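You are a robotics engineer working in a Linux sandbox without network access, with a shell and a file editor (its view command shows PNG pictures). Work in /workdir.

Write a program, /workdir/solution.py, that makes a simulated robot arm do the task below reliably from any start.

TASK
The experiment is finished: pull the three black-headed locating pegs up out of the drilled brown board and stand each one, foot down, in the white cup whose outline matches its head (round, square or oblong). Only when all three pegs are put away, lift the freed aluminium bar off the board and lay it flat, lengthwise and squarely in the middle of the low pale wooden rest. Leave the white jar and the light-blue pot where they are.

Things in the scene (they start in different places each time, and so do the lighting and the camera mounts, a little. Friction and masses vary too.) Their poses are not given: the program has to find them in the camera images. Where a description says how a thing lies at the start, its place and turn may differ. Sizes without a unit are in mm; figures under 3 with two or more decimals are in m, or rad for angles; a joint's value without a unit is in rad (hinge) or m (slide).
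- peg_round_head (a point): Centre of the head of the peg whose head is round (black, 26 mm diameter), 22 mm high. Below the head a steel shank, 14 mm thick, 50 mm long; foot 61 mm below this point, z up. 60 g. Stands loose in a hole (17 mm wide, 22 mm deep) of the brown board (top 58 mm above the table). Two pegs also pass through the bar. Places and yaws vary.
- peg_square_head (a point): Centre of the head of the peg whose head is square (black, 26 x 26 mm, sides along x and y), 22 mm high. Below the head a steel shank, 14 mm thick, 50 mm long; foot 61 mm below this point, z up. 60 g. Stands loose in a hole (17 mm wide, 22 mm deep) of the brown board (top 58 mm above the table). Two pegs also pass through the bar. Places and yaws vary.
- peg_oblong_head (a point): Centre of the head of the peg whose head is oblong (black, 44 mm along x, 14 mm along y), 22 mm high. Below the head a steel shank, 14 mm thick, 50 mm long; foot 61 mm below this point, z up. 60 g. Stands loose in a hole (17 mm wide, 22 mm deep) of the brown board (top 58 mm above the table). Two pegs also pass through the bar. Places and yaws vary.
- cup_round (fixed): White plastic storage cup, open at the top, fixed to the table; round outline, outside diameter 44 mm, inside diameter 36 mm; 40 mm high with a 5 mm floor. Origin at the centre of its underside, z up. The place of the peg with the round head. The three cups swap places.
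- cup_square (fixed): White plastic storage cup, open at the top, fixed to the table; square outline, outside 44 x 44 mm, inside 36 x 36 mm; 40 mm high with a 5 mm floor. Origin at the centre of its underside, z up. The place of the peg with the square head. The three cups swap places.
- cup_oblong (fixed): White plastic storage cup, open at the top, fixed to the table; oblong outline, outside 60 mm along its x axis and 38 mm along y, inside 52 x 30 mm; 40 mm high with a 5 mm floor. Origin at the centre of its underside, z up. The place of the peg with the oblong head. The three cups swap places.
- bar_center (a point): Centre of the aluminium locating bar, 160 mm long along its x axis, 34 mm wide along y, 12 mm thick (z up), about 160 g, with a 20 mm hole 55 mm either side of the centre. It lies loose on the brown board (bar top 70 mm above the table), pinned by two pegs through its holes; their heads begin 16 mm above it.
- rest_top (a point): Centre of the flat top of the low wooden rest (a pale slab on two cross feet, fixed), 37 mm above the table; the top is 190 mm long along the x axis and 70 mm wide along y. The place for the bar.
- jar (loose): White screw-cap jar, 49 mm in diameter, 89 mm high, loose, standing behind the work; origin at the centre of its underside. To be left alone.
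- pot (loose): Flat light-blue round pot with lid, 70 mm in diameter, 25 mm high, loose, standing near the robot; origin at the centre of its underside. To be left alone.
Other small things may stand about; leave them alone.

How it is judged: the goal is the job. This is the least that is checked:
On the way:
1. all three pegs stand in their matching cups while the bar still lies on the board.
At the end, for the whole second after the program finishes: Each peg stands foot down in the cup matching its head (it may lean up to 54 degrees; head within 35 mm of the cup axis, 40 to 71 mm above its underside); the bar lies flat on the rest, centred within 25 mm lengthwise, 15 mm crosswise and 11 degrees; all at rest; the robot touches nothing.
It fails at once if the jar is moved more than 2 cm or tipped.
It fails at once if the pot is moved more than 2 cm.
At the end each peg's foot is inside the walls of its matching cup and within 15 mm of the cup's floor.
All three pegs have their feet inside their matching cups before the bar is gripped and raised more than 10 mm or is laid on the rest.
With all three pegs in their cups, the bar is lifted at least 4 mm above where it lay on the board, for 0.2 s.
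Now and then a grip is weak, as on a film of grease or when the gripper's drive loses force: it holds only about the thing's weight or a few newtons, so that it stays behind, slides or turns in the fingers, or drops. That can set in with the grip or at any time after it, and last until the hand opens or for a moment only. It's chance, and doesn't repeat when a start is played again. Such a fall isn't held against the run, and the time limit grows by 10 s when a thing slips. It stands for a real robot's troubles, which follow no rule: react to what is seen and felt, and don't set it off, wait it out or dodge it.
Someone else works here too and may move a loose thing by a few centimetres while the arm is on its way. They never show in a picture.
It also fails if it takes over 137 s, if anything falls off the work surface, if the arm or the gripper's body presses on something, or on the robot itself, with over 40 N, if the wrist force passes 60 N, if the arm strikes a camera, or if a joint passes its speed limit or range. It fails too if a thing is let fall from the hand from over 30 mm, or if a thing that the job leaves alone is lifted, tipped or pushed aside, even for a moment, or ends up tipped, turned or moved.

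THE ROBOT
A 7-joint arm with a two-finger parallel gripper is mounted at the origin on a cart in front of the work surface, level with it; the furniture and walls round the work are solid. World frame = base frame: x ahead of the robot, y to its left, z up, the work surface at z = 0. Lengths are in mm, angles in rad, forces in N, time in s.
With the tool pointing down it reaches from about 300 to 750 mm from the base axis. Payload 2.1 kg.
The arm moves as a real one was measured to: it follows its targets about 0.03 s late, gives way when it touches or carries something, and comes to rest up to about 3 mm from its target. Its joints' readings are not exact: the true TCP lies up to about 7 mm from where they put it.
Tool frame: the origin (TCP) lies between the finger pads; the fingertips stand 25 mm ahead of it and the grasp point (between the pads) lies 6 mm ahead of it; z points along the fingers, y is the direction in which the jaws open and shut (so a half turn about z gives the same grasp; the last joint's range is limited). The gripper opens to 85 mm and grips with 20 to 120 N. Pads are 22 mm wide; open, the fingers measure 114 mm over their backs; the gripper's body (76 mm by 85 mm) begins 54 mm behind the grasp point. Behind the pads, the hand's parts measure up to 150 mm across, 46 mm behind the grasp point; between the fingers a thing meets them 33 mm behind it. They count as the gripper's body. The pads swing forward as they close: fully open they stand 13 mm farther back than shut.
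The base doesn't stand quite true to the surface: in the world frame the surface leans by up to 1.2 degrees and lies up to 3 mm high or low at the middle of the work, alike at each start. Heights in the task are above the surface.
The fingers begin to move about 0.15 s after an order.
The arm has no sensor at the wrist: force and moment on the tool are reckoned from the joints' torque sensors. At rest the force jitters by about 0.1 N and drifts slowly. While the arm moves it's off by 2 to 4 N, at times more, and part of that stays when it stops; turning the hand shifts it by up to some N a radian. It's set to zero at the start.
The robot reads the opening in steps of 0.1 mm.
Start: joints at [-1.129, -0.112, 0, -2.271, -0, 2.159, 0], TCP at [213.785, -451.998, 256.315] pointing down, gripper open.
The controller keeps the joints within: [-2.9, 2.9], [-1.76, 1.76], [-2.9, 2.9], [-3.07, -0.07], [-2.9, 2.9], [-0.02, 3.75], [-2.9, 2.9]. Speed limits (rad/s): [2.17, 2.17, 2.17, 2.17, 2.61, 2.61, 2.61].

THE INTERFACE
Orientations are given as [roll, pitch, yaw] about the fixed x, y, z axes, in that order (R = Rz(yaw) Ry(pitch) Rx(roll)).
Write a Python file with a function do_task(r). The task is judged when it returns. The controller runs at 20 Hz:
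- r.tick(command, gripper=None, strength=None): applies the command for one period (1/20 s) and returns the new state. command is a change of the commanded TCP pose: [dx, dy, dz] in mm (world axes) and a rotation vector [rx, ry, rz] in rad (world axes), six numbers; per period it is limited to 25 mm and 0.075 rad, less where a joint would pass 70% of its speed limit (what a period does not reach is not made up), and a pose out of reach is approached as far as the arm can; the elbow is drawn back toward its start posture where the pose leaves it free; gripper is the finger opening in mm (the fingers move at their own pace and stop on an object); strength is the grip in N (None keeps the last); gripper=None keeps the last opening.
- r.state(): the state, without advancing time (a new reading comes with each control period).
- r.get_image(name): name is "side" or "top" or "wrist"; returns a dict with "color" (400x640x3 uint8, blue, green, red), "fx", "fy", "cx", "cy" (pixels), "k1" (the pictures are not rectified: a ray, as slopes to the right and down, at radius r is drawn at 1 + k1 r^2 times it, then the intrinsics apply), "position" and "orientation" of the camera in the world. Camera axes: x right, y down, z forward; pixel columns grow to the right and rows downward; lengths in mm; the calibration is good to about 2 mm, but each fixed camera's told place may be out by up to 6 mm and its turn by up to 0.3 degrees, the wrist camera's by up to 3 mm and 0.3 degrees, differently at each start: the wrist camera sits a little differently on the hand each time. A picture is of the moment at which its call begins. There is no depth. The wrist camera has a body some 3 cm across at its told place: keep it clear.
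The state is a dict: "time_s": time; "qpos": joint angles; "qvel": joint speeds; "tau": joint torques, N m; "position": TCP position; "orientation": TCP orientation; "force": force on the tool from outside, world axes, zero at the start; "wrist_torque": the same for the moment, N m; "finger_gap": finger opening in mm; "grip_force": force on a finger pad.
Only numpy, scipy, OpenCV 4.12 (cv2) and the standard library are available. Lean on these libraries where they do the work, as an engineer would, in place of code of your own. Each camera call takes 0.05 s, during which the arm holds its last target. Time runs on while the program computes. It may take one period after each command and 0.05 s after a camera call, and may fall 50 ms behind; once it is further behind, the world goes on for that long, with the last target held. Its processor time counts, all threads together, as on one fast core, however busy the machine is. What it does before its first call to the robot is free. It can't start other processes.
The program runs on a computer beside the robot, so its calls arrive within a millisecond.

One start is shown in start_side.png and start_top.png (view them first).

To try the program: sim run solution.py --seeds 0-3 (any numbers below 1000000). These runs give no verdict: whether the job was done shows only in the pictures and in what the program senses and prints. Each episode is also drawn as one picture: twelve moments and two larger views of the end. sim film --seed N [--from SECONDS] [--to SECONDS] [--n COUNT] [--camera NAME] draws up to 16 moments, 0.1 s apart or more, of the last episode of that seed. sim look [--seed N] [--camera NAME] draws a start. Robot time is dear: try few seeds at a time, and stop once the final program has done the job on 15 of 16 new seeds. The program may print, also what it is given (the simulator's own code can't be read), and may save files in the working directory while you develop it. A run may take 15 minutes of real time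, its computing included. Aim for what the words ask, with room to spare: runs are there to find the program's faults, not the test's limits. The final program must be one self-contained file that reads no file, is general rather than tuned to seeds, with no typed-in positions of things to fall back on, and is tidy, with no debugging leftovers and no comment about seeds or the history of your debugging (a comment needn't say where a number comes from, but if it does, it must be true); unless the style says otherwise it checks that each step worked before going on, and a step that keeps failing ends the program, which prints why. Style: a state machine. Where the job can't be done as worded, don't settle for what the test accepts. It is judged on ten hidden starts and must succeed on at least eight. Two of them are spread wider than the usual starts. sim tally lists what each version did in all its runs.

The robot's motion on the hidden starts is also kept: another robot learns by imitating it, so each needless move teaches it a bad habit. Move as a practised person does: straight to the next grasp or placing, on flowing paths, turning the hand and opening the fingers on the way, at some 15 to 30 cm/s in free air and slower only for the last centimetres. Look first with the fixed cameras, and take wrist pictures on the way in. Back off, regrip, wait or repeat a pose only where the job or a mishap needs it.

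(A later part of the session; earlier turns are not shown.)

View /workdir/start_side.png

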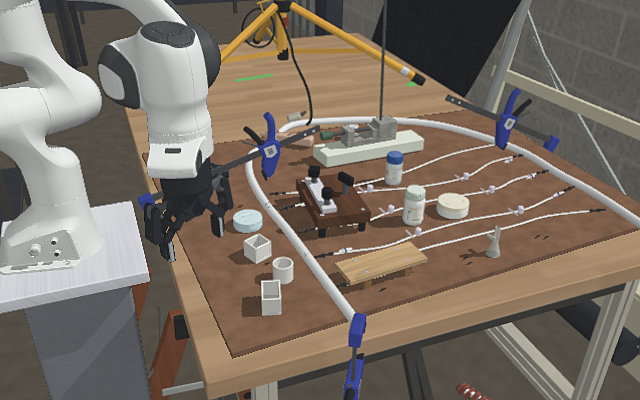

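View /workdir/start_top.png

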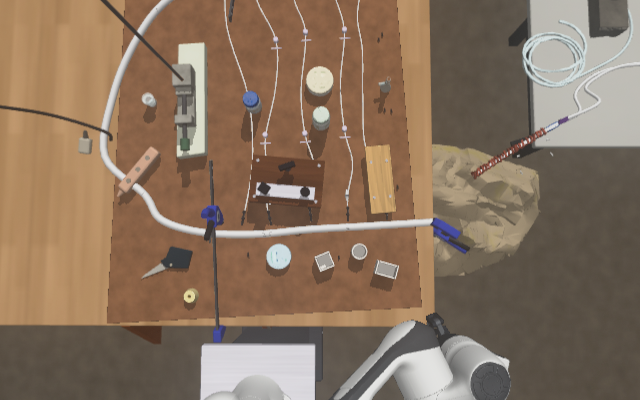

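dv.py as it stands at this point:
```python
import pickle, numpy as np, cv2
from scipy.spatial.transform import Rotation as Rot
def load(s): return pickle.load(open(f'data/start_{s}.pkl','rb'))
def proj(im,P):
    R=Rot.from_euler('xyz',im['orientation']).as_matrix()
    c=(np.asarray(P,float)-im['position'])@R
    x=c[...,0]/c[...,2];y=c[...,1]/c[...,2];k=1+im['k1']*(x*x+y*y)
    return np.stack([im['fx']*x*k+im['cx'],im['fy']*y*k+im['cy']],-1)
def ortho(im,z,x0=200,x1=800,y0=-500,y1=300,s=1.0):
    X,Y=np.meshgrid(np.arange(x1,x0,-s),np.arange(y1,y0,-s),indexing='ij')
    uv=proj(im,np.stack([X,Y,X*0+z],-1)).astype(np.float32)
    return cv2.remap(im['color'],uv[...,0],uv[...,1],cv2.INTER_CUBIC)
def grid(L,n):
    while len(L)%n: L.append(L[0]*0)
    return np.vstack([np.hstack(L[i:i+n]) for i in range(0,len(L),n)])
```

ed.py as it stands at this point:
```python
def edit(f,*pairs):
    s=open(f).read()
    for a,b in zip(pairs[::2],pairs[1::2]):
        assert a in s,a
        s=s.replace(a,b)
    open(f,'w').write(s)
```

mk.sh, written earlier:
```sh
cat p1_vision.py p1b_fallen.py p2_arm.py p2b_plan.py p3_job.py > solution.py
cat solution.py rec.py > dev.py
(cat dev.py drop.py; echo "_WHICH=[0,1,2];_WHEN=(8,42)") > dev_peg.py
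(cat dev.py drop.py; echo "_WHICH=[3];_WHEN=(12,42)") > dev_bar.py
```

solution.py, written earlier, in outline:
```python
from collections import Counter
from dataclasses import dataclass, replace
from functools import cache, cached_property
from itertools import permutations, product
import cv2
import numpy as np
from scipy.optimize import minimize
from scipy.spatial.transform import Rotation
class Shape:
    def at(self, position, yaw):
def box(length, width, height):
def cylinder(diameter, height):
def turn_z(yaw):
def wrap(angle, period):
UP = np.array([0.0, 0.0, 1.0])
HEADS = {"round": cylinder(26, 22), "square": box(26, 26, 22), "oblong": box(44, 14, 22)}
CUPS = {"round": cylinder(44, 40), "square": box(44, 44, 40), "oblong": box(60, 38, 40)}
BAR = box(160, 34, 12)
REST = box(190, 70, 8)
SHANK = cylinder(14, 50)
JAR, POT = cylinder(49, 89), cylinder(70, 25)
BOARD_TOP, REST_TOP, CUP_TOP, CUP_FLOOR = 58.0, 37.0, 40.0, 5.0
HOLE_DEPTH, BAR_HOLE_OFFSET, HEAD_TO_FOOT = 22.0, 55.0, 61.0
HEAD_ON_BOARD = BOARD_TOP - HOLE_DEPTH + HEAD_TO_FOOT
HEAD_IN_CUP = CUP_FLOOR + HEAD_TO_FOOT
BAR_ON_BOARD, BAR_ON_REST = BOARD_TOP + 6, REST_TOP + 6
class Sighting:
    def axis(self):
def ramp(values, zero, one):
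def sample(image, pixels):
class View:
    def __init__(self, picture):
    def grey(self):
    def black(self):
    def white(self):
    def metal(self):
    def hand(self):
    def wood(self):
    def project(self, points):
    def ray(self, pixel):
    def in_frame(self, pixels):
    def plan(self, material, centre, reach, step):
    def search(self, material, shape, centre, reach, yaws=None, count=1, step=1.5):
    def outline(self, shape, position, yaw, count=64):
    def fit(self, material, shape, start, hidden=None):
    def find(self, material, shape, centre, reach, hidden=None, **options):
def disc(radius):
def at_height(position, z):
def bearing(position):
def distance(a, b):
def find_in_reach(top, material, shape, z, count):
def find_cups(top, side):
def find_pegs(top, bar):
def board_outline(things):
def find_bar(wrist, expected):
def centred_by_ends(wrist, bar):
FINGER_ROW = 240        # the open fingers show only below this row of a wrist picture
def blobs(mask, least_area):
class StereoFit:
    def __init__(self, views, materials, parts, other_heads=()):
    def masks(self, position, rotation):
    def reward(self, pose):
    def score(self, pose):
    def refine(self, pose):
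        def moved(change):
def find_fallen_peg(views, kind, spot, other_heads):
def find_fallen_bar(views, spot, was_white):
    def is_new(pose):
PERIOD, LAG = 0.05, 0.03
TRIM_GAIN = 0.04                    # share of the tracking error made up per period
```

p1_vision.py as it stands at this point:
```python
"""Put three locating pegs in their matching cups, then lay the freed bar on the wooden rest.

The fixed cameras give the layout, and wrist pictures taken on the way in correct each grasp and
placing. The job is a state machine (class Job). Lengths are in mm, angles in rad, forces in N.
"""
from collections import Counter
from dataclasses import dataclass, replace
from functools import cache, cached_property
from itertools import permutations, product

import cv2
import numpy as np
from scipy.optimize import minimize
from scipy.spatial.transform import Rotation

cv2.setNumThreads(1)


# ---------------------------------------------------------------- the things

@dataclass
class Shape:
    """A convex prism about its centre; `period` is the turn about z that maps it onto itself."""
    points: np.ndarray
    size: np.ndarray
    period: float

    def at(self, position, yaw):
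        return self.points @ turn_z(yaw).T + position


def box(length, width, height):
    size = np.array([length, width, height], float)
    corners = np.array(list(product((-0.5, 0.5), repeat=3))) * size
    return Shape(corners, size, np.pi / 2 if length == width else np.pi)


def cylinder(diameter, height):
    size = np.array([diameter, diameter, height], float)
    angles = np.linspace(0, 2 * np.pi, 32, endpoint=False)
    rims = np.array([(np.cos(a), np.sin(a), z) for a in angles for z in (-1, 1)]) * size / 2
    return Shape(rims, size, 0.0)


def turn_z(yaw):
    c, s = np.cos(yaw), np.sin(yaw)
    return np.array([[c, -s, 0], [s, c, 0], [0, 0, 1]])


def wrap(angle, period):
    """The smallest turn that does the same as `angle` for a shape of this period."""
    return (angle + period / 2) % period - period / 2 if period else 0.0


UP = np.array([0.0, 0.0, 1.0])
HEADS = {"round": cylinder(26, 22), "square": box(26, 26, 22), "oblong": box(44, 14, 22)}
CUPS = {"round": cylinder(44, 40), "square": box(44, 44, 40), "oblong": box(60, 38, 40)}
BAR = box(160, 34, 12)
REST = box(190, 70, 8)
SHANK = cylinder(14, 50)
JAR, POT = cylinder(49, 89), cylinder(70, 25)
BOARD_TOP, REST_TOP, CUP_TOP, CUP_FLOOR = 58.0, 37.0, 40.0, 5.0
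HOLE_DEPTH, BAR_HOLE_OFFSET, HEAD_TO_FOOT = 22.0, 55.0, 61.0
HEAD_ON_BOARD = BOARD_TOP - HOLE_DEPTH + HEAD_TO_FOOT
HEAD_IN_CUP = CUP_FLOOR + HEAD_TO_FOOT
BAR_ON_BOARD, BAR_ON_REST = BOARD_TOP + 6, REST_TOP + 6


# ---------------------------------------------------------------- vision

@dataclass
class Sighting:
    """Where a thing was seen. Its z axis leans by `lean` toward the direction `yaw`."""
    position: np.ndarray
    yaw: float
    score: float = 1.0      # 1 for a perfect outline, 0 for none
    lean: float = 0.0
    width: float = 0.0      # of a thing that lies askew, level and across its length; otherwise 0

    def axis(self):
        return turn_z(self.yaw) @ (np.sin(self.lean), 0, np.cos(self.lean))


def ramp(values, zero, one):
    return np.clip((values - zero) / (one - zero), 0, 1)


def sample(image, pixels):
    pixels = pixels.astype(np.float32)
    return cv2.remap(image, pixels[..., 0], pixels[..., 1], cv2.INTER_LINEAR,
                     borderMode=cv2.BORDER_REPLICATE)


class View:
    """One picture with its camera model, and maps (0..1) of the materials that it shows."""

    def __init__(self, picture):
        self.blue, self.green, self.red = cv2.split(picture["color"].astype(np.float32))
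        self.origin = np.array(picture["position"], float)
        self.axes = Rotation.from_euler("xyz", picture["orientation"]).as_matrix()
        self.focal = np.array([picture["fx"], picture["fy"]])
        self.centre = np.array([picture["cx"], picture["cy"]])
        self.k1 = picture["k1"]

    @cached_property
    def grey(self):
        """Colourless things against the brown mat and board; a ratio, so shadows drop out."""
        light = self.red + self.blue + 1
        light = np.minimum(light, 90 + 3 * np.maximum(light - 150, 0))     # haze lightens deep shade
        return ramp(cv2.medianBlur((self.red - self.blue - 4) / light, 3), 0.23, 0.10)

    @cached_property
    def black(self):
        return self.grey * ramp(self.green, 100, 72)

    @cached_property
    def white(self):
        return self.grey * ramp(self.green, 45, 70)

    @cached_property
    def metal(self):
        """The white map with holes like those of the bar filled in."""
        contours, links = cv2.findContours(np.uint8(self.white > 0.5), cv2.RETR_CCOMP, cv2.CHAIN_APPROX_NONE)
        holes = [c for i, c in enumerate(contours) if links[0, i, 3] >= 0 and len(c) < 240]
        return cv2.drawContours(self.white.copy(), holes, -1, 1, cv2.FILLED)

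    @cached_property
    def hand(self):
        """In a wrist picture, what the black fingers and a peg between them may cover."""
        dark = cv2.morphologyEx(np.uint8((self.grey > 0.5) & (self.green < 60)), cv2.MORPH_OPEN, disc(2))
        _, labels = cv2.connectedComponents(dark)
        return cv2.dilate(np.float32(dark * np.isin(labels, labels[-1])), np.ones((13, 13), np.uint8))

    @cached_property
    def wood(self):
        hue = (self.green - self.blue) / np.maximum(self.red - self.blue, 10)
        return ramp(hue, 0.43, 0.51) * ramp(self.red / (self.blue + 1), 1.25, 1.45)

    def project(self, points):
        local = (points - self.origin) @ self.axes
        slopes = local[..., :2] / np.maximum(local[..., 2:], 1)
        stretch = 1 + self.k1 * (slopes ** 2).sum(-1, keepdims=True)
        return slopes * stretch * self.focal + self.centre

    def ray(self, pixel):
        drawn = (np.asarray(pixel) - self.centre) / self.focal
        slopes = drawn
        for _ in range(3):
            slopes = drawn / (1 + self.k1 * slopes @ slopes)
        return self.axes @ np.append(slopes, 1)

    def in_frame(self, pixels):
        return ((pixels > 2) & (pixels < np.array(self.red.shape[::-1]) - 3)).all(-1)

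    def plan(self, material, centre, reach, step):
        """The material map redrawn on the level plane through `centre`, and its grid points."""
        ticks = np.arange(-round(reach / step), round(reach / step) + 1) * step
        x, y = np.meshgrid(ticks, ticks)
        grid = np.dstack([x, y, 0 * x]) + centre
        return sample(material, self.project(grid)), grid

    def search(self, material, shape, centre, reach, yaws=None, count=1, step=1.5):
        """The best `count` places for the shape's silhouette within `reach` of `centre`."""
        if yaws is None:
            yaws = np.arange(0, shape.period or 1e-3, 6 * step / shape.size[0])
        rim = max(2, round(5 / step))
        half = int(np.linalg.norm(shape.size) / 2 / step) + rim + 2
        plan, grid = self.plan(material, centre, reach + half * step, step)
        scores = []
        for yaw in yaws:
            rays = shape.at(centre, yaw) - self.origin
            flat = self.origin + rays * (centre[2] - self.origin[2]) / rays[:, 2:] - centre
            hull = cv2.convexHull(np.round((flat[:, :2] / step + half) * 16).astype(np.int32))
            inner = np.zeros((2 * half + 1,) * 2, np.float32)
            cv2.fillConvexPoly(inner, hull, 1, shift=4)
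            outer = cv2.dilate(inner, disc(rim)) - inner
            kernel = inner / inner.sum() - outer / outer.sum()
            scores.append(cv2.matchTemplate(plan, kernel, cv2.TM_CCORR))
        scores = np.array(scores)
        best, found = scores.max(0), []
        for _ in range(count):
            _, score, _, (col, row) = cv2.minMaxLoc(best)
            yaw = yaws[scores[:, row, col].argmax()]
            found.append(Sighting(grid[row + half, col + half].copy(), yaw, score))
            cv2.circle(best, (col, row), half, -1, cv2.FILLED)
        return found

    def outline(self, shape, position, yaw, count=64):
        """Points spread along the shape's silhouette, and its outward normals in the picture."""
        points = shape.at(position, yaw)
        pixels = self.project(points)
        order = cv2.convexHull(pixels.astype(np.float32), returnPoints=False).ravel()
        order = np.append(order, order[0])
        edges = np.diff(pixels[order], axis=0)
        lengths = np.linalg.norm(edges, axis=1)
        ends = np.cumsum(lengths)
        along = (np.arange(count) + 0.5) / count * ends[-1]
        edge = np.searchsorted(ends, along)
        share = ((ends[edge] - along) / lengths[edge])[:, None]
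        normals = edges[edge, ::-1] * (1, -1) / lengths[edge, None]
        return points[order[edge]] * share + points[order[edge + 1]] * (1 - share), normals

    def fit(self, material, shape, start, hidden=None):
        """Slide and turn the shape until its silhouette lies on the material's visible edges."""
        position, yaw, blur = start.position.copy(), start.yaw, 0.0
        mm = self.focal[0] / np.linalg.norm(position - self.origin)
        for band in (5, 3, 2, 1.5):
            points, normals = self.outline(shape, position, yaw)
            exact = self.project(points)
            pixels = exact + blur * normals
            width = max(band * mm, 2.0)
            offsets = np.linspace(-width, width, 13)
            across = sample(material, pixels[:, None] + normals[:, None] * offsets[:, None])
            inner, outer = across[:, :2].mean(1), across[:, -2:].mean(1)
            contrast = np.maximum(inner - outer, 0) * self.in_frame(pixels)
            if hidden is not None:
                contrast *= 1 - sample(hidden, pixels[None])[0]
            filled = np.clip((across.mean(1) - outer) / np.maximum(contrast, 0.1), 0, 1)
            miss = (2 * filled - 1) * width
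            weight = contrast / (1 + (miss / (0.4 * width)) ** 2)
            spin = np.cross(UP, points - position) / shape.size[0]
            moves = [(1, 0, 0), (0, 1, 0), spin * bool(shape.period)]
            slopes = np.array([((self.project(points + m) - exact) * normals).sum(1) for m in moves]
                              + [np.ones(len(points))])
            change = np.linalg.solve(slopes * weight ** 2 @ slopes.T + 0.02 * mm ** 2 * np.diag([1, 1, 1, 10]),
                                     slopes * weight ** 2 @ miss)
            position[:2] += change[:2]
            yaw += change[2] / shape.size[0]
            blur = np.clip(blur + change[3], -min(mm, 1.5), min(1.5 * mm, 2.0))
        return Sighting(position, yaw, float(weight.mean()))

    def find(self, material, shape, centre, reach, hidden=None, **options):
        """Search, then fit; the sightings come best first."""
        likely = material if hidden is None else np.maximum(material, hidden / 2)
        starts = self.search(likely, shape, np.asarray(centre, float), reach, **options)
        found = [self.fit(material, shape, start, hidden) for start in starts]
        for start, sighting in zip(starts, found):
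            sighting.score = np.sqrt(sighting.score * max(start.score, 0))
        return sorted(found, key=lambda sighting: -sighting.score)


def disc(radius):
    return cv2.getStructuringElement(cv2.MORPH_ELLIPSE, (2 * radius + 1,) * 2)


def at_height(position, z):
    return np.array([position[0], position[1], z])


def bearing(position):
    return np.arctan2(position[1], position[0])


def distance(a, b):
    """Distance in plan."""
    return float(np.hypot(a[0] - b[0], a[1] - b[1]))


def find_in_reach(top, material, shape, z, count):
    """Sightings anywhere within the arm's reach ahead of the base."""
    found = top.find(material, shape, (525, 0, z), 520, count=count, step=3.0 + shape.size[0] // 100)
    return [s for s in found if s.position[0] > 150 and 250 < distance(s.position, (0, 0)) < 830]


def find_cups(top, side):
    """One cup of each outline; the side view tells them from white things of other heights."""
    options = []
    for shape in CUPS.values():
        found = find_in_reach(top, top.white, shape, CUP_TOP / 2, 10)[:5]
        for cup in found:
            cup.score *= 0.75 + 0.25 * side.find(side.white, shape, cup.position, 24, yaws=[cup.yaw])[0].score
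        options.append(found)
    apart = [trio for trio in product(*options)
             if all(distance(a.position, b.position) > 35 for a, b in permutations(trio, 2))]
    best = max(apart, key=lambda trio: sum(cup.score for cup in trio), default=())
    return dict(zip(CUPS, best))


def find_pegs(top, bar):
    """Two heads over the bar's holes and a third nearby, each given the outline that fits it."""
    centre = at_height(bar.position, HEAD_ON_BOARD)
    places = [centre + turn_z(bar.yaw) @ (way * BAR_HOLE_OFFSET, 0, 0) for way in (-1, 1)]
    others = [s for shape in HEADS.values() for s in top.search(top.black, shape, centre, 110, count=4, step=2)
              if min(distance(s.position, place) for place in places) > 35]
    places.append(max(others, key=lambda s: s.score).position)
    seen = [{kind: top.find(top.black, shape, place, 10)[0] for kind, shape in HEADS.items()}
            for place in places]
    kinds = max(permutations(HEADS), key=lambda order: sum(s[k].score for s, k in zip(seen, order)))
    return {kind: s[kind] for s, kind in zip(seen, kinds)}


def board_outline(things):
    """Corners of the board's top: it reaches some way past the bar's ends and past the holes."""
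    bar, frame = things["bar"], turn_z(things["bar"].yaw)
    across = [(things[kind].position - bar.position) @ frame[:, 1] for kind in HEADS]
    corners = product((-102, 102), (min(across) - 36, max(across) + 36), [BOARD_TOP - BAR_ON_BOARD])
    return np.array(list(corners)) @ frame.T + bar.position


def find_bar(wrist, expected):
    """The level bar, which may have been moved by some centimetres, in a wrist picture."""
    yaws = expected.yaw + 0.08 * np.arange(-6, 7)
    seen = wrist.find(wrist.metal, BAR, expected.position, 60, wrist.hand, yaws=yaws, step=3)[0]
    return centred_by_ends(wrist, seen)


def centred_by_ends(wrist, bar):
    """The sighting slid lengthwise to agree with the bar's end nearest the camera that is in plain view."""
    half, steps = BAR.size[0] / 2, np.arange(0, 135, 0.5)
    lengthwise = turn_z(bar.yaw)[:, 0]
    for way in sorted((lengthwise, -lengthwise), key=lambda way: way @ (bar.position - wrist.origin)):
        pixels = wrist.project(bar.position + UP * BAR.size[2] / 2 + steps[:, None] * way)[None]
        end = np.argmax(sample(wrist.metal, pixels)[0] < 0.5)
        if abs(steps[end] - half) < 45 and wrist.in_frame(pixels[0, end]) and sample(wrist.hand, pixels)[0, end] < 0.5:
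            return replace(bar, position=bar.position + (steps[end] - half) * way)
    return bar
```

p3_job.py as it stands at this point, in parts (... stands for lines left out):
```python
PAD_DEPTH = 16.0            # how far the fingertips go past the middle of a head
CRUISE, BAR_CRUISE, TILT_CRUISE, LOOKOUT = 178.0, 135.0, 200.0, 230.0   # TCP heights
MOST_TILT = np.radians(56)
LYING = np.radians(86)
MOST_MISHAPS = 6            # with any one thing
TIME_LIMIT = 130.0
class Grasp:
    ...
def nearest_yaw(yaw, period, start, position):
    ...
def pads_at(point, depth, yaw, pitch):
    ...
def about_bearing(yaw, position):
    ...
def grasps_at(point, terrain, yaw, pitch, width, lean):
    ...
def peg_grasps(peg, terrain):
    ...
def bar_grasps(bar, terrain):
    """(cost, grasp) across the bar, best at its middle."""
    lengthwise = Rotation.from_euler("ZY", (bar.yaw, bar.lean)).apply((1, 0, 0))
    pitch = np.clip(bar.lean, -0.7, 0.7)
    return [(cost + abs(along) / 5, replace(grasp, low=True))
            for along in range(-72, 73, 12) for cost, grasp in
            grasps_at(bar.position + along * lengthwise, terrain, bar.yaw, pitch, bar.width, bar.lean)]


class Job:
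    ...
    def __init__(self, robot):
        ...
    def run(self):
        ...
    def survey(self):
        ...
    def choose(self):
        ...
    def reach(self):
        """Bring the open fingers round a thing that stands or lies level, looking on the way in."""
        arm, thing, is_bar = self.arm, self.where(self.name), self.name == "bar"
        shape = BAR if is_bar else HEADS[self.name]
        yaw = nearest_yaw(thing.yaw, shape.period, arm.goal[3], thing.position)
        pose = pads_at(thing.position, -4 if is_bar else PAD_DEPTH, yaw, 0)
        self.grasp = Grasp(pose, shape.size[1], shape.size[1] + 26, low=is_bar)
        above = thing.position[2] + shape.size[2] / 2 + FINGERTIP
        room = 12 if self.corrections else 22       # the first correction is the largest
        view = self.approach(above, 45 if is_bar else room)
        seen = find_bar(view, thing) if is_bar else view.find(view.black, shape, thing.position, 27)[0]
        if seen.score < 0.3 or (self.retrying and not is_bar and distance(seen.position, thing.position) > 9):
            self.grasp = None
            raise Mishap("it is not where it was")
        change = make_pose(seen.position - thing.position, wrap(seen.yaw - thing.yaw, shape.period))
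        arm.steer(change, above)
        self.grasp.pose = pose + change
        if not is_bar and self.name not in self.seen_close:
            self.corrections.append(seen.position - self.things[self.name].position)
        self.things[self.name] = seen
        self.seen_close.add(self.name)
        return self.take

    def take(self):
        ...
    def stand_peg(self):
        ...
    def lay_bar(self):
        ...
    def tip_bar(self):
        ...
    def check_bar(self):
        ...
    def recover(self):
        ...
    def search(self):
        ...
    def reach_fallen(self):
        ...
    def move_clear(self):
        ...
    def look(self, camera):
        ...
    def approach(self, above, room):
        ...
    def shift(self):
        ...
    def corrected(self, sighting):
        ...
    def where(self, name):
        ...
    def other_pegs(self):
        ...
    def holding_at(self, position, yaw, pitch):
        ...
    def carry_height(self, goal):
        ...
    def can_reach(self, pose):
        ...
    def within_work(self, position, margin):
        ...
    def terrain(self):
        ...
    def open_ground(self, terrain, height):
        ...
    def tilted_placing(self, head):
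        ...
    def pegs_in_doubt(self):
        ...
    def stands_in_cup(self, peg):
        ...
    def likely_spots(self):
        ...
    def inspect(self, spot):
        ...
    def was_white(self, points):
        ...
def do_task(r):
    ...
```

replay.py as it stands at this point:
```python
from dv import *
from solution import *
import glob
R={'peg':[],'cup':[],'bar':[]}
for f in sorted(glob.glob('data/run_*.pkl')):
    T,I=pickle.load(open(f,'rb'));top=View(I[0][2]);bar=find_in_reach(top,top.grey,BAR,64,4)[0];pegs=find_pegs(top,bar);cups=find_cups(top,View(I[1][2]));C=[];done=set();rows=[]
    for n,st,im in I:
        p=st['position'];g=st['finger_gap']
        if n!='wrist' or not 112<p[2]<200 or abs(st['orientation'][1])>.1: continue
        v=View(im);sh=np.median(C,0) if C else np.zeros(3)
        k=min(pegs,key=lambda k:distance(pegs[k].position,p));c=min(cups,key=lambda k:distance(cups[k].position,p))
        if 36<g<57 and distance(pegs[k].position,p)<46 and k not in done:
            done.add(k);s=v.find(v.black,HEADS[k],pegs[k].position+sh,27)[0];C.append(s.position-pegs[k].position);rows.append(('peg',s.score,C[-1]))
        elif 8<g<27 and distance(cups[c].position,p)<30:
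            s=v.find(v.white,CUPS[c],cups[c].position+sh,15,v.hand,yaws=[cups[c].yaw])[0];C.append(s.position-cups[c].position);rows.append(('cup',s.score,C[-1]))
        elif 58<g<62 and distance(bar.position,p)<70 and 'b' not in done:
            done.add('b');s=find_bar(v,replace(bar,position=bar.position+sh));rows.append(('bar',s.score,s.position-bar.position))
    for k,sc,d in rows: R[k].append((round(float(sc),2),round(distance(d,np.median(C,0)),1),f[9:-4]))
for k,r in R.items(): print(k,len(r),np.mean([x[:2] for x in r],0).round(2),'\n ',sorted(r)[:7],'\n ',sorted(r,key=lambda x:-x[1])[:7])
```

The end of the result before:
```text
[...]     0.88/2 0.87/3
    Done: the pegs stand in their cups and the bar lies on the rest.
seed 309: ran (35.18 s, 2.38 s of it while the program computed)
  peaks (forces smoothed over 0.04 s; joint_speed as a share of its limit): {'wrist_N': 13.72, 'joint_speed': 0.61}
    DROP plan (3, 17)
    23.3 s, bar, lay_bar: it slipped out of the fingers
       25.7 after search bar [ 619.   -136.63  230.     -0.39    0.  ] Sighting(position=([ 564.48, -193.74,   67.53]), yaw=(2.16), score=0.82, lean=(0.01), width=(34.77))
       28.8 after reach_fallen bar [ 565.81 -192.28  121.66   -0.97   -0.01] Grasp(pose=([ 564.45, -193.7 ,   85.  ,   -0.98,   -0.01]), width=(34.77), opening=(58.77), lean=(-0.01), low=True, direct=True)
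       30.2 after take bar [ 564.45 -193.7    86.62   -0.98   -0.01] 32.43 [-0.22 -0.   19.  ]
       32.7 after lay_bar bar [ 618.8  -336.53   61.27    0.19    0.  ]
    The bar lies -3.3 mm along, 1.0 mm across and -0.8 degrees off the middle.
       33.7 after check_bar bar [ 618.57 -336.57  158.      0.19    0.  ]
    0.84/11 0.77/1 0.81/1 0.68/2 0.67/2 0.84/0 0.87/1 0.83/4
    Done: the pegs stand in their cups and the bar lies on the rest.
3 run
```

```bash
cd /workdir; cp data/run_301.pkl data/keep_301.pkl; python3 - <<'E'
from dv import *
from solution import *
L=[]
def add(im,m):
    v=View(im);L.extend([np.uint8(np.clip(im['color']*1.6,0,255)),cv2.cvtColor(np.uint8(getattr(v,m)*255),8)])
W=lambda s:[x for x in pickle.load(open(f'data/run_{s}.pkl','rb'))[1] if x[0]=='wrist']
im=[x for x in W(301) if x[1]['time_s']>16.9][0][2];add(im,'black')
print(cv2.blur(im['color'],(3,3))[225,270:380:6].T)
add([x for x in W(305) if x[1]['position'][2]<95][0][2],'metal')
add(W(300)[-1][2],'black');add([x for x in W(308) if x[1]['time_s']>28.0][0][2],'metal')
cv2.imwrite('pics/a.png',cv2.resize(grid(L,4),None,fx=.78,fy=.78))
E
```

View /workdir/pics/a.png

```text
[[ 48  51  53  53  50  46  47  38  33  35  32  33  35  33  34  44  45  47
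   46]
 [ 66  70  72  69  68  65  67  51  42  44  41  41  43  42  44  65  70  71
   68]
 [102 107 109 104 102 100 104  77  61  63  59  57  58  59  67 105 111 111
  109]]
```

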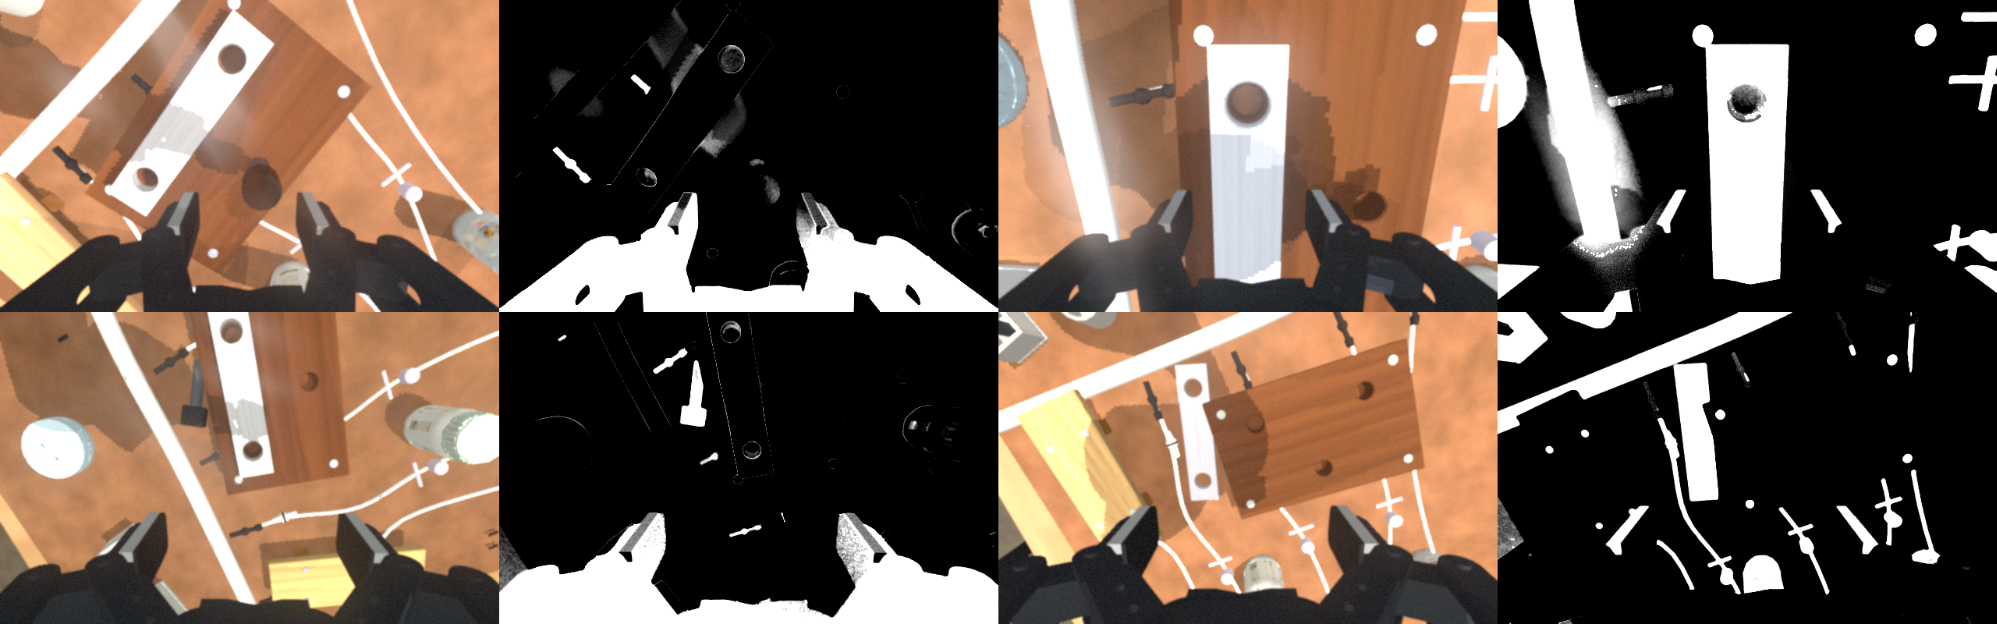

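```bash
cd /workdir; python3 - <<'E'
from ed import edit
edit('p1_vision.py',"def find_bar(",'''def find_head(wrist, shape, expected):
    """An upright head in a wrist picture. A smudged lens tints it brown, so it is also sought as a dark patch."""
    seen = wrist.find(wrist.black, shape, expected.position, 27)[0]
    if seen.score > 0.7:
        return seen
    warmth = cv2.medianBlur(2 * wrist.red - wrist.blue, 3)
    yaws = [expected.yaw, seen.yaw]
    patches = [wrist.find(ramp(warmth, level + 15, level - 15), shape, expected.position, 27, yaws=yaws)[0]
               for level in (55, 75, 95, 115, 140)]
    return max(seen, *patches, key=lambda s: s.score - 0.01 * distance(s.position, expected.position))


def find_bar(''',"len(c) < 240","cv2.contourArea(c) < 4000",
'''    lengthwise = turn_z(bar.yaw)[:, 0]
    for way''','''    lengthwise, crosswise, _ = turn_z(bar.yaw).T
    section = bar.position + UP * BAR.size[2] / 2 + np.linspace(-16, 16, 9)[:, None] * crosswise
    for way''','''        pixels = wrist.project(bar.position + UP * BAR.size[2] / 2 + steps[:, None] * way)[None]
        end = np.argmax(sample(wrist.metal, pixels)[0] < 0.5)
        if abs(steps[end] - half) < 45 and wrist.in_frame(pixels[0, end]) and sample(wrist.hand, pixels)[0, end] < 0.5:
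''','''        pixels = wrist.project(section + steps[:, None, None] * way)
        end = np.argmax(sample(wrist.metal, pixels).mean(1) < 0.28)
        in_view = wrist.in_frame(pixels[end]).all() and sample(wrist.hand, pixels)[end].mean() < 0.2
        if in_view and abs(steps[end] - half) < 45:
''')
edit('p3_job.py',"view.find(view.black, shape, thing.position, 27)[0]\n",'''find_head(view, shape, thing)
        if seen.score < 0.4 and self.corrections and not (is_bar or self.retrying):
            seen = thing    # the earlier sighting is better than a poor picture
''',"grasps_at(bar.position + along * lengthwise,","grasps_at(middle + along * lengthwise,","replace(grasp, low=True))","replace(grasp, low=not on_edge))",
"    pitch = np.clip(bar.lean, -0.7, 0.7)\n","    pitch, on_edge = np.clip(bar.lean, -0.7, 0.7), bar.width < 24\n    middle = bar.position + UP * 17 * on_edge       # by its upper half, clear of the cables\n")
edit('replay.py',"v.find(v.black,HEADS[k],pegs[k].position+sh,27)[0]","find_head(v,HEADS[k],replace(pegs[k],position=pegs[k].position+sh))")
E
sh mk.sh; python3 replay.py; OPENBLAS_NUM_THREADS=1 python3 - <<'E'
from dv import *
from solution import *
import time
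np.set_printoptions(precision=1,suppress=True)
for s in (211,212,213,214,302,303,304,305,306,307,308,309):
    T,I=pickle.load(open(f'data/run_{s}.pkl','rb'));top=View(I[0][2]);bar=find_in_reach(top,top.grey,BAR,64,4)[0]
    k=[i for i,x in enumerate(I) if x[0]=='side'][1]
    t=time.process_time();b=find_bar(View(I[k-2][2]),bar);t=time.process_time()-t
    v=View(I[k][2]);cups=find_cups(top,View(I[1][2]))
    print(s,'%.3f'%t,b.position-bar.position,centred_by_ends(View(I[k-1][2]),b).position-b.position,['%.2f'%v.search(v.black,HEADS[n],at_height(c.position,66),36,step=3)[0].score for v in (v,View(I[1][2])) for n,c in cups.items()])
T,I=pickle.load(open(f'data/run_301.pkl','rb'))
for x in I:
    if x[0]=='wrist' and x[1]['time_s']>16.9 and x[1]['position'][2]<200:
        t=time.process_time();print(find_head(View(x[2]),HEADS['round'],Sighting(np.array([620,-112,97.]),0)),time.process_time()-t)
E
```

```text
peg 144 [0.79 1.24] 
  [(0.6, 0.4, '201'), (0.6, 2.7, '204'), (0.66, 1.6, '200'), (0.68, 1.6, '201'), (0.69, 0.0, '109'), (0.7, 0.5, '104'), (0.7, 0.9, '207')] 
  [(0.7, 5.4, '212'), (0.81, 4.3, '101'), (0.76, 3.2, '108'), (0.85, 3.1, '110'), (0.82, 3.0, '110'), (0.6, 2.7, '204'), (0.75, 2.7, '8')]
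cup 136 [0.75 1.2 ] 
  [(0.61, 0.8, '307'), (0.61, 1.3, '4'), (0.61, 3.2, '210'), (0.62, 1.5, '112'), (0.62, 1.9, '1'), (0.63, 0.4, '308'), (0.63, 2.5, '103')] 
  [(0.68, 5.5, '100'), (0.75, 4.0, '110'), (0.63, 3.6, '211'), (0.69, 3.5, '303'), (0.61, 3.2, '210'), (0.64, 3.1, '302'), (0.9, 3.0, '101')]
bar 46 [0.84 2.57] 
  [(0.66, 2.6, '213'), (0.7, 3.5, '103'), (0.72, 0.7, '203'), (0.76, 3.4, '214'), (0.77, 3.4, '201'), (0.78, 0.9, '210'), (0.78, 2.9, '200')] 
  [(0.84, 5.7, '205'), (0.83, 4.5, '212'), (0.84, 4.3, '1'), (0.88, 4.0, '307'), (0.85, 3.9, '10'), (0.86, 3.6, '112'), (0.7, 3.5, '103')]
211 0.019 [3.2 3.8 0. ] [0. 0. 0.] ['0.73', '0.73', '0.74', '0.01', '0.03', '0.03']
212 0.015 [-2.2 -2.5  0. ] [0. 0. 0.] ['0.72', '0.73', '0.72', '0.01', '0.01', '0.01']
213 0.015 [ 6.3 -3.1  0. ] [0.  0.5 0. ] ['0.70', '0.70', '0.82', '0.00', '0.01', '0.00']
214 0.014 [4.7 4.5 0. ] [0. 0. 0.] ['0.69', '0.68', '0.80', '0.01', '0.01', '0.02']
302 0.016 [-5.5  0.   0. ] [-0.   0.5  0. ] ['0.69', '0.70', '0.69', '0.01', '0.00', '0.01']
303 0.015 [-2.8  2.5  0. ] [-0.1 -1.   0. ] ['0.72', '0.68', '0.76', '0.00', '0.02', '0.01']
304 0.015 [ 2.1 -5.1  0. ] [-0.   0.5  0. ] ['0.73', '0.72', '0.69', '0.02', '0.01', '0.01']
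305 0.015 [ 1.6 -6.7  0. ] [-0.   0.5  0. ] ['0.69', '0.73', '0.42', '0.01', '0.02', '0.02']
306 0.015 [ 0.3 -2.7  0. ] [0. 0. 0.] ['0.72', '0.72', '0.71', '0.01', '0.02', '0.02']
307 0.015 [ 1.2 -5.6  0. ] [0. 0. 0.] ['0.68', '0.72', '0.67', '0.01', '0.01', '0.01']
308 0.015 [2.3 3.7 0. ] [0. 0. 0.] ['0.70', '0.75', '0.72', '0.01', '0.03', '0.01']
309 0.015 [-10.2   5.7   0. ] [-0.   0.5  0. ] ['0.67', '0.72', '0.72', '0.01', '0.01', '0.01']
Sighting(position=array([ 621. , -110.6,   97. ]), yaw=np.float64(0.0), score=np.float64(0.8082833363324622), lean=0.0, width=0.0) 0.01951196799999977
Sighting(position=array([ 620.9, -110.6,   97. ]), yaw=np.float64(0.0), score=np.float64(0.8233281397858567), lean=0.0, width=0.0) 0.01813582700000005
Sighting(position=array([ 620.8, -110.6,   97. ]), yaw=np.float64(0.0), score=np.float64(0.8202250603254947), lean=0.0, width=0.0) 0.01840627699999997
Sighting(position=array([ 620.8, -110.5,   97. ]), yaw=np.float64(0.0), score=np.float64(0.8204649668246061), lean=0.0, width=0.0) 0.017753836999999884
Sighting(position=array([ 620.8, -110.6,   97. ]), yaw=np.float64(0.0), score=np.float64(0.819106154981484), lean=0.0, width=0.0) 0.01890559699999983
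Sighting(position=array([ 620.8, -110.5,   97. ]), yaw=np.float64(0.0), score=np.float64(0.8250946130095173), lean=0.0, width=0.0) 0.018548527000000092
Sighting(position=array([ 620.8, -110.5,   97. ]), yaw=np.float64(0.0), score=np.float64(0.8289317881434942), lean=0.0, width=0.0) 0.017529947000000323
```

```bash
cd /workdir; cat > hz.py <<'E'
from dv import *
from solution import *
def sv(a,b):
    top=View(a);bar=find_in_reach(top,top.grey,BAR,64,4)[0]
    return {**find_pegs(top,bar),**{'c'+k:c for k,c in find_cups(top,View(b)).items()},'bar':bar,'rest':find_in_reach(top,top.wood,REST,33,4)[0]}
ref=[sv(load(s)['top'],load(s)['side']) for s in range(24)]
for a,gain in ((.25,1),(.4,1),(0,.7),(0,1.25)):
    bad=[];m=[]
    for s in range(24):
        d=load(s);c=d['top']['color'].astype(np.float32);d['top']['color']=np.uint8(np.clip(gain*((1-a)*c+a*cv2.GaussianBlur(c,(0,0),18)),0,255))
        try:o=sv(d['top'],d['side'])
        except Exception as e: bad.append((s,repr(e)));continue
        b=[k for k in o if distance(o[k].position,ref[s][k].position)>5 or o[k].score<.2];m.append(min(x.score for x in o.values()))
        if b:bad.append((s,b))
    print(a,gain,len(bad),bad[:9],np.round(np.median(m),2))
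E
python3 hz.py; python3 - <<'E'
from ed import edit
s=open('p1_vision.py').read()
a=s.index("def find_head(");b=s.index("def find_bar(")
s=s[:a]+s[b:]
s=s.replace("def find_pegs(",'''def find_head(view, shape, expected, reach):
    """An upright head. A smudged lens tints it brown, so in doubt it is also sought as a dark patch."""
    seen = view.find(view.black, shape, expected.position, reach)[0]
    if seen.score > 0.7:
        return seen
    patches = [view.find(dark, shape, expected.position, reach, step=2)[0] for dark in view.darker_than_levels]
    return max(seen, *patches, key=lambda s: s.score - 0.01 * distance(s.position, expected.position))


def find_pegs(''').replace("expected.position, reach","expected, reach").replace("distance(s.position, expected.position)","distance(s.position, expected)")
open('p1_vision.py','w').write(s)
edit('p1_vision.py','''    @cached_property
    def white''','''    @cached_property
    def darker_than_levels(self):
        warmth = cv2.medianBlur(2 * self.red - self.blue, 3)
        return [ramp(warmth, level + 15, level - 15) for level in (55, 75, 95, 115, 140)]

    @cached_property
    def white''','''    others = [s for shape in HEADS.values() for s in top.search(top.black, shape, centre, 110, count=4, step=2)
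''','''    others = [s for dark, shape in product([top.black, *top.darker_than_levels], HEADS.values())
              for s in top.search(dark, shape, centre, 90, count=4, step=3)
''','''top.find(top.black, shape, place, 10)[0] for kind, shape in HEADS.items()}
            for place''','''find_head(top, shape, place, 10) for kind, shape in HEADS.items()} for place''')
edit('p3_job.py',"find_head(view, shape, thing)","find_head(view, shape, thing.position, 27)")
edit('replay.py',"replace(pegs[k],position=pegs[k].position+sh)","pegs[k].position+sh,27")
E
sh mk.sh; python3 hz.py; python3 replay.py | head -3
```

```text
0.25 1 0 [] 0.71
0.4 1 5 [(6, ['round']), (8, ['square']), (10, ['oblong']), (17, ['square']), (19, ['square'])] 0.32
0 0.7 0 [] 0.73
0 1.25 0 [] 0.73
0.25 1 0 [] 0.73
0.4 1 0 [] 0.71
0 0.7 0 [] 0.74
0 1.25 0 [] 0.75
peg 144 [0.78 1.26] 
  [(0.6, 0.1, '201'), (0.64, 0.2, '109'), (0.65, 1.6, '200'), (0.65, 1.6, '201'), (0.65, 2.8, '204'), (0.67, 1.4, '207'), (0.68, 5.3, '212')] 
  [(0.68, 5.3, '212'), (0.81, 4.5, '101'), (0.7, 3.8, '100'), (0.76, 3.2, '108'), (0.85, 3.1, '110'), (0.82, 3.0, '110'), (0.81, 2.8, '100')]
```

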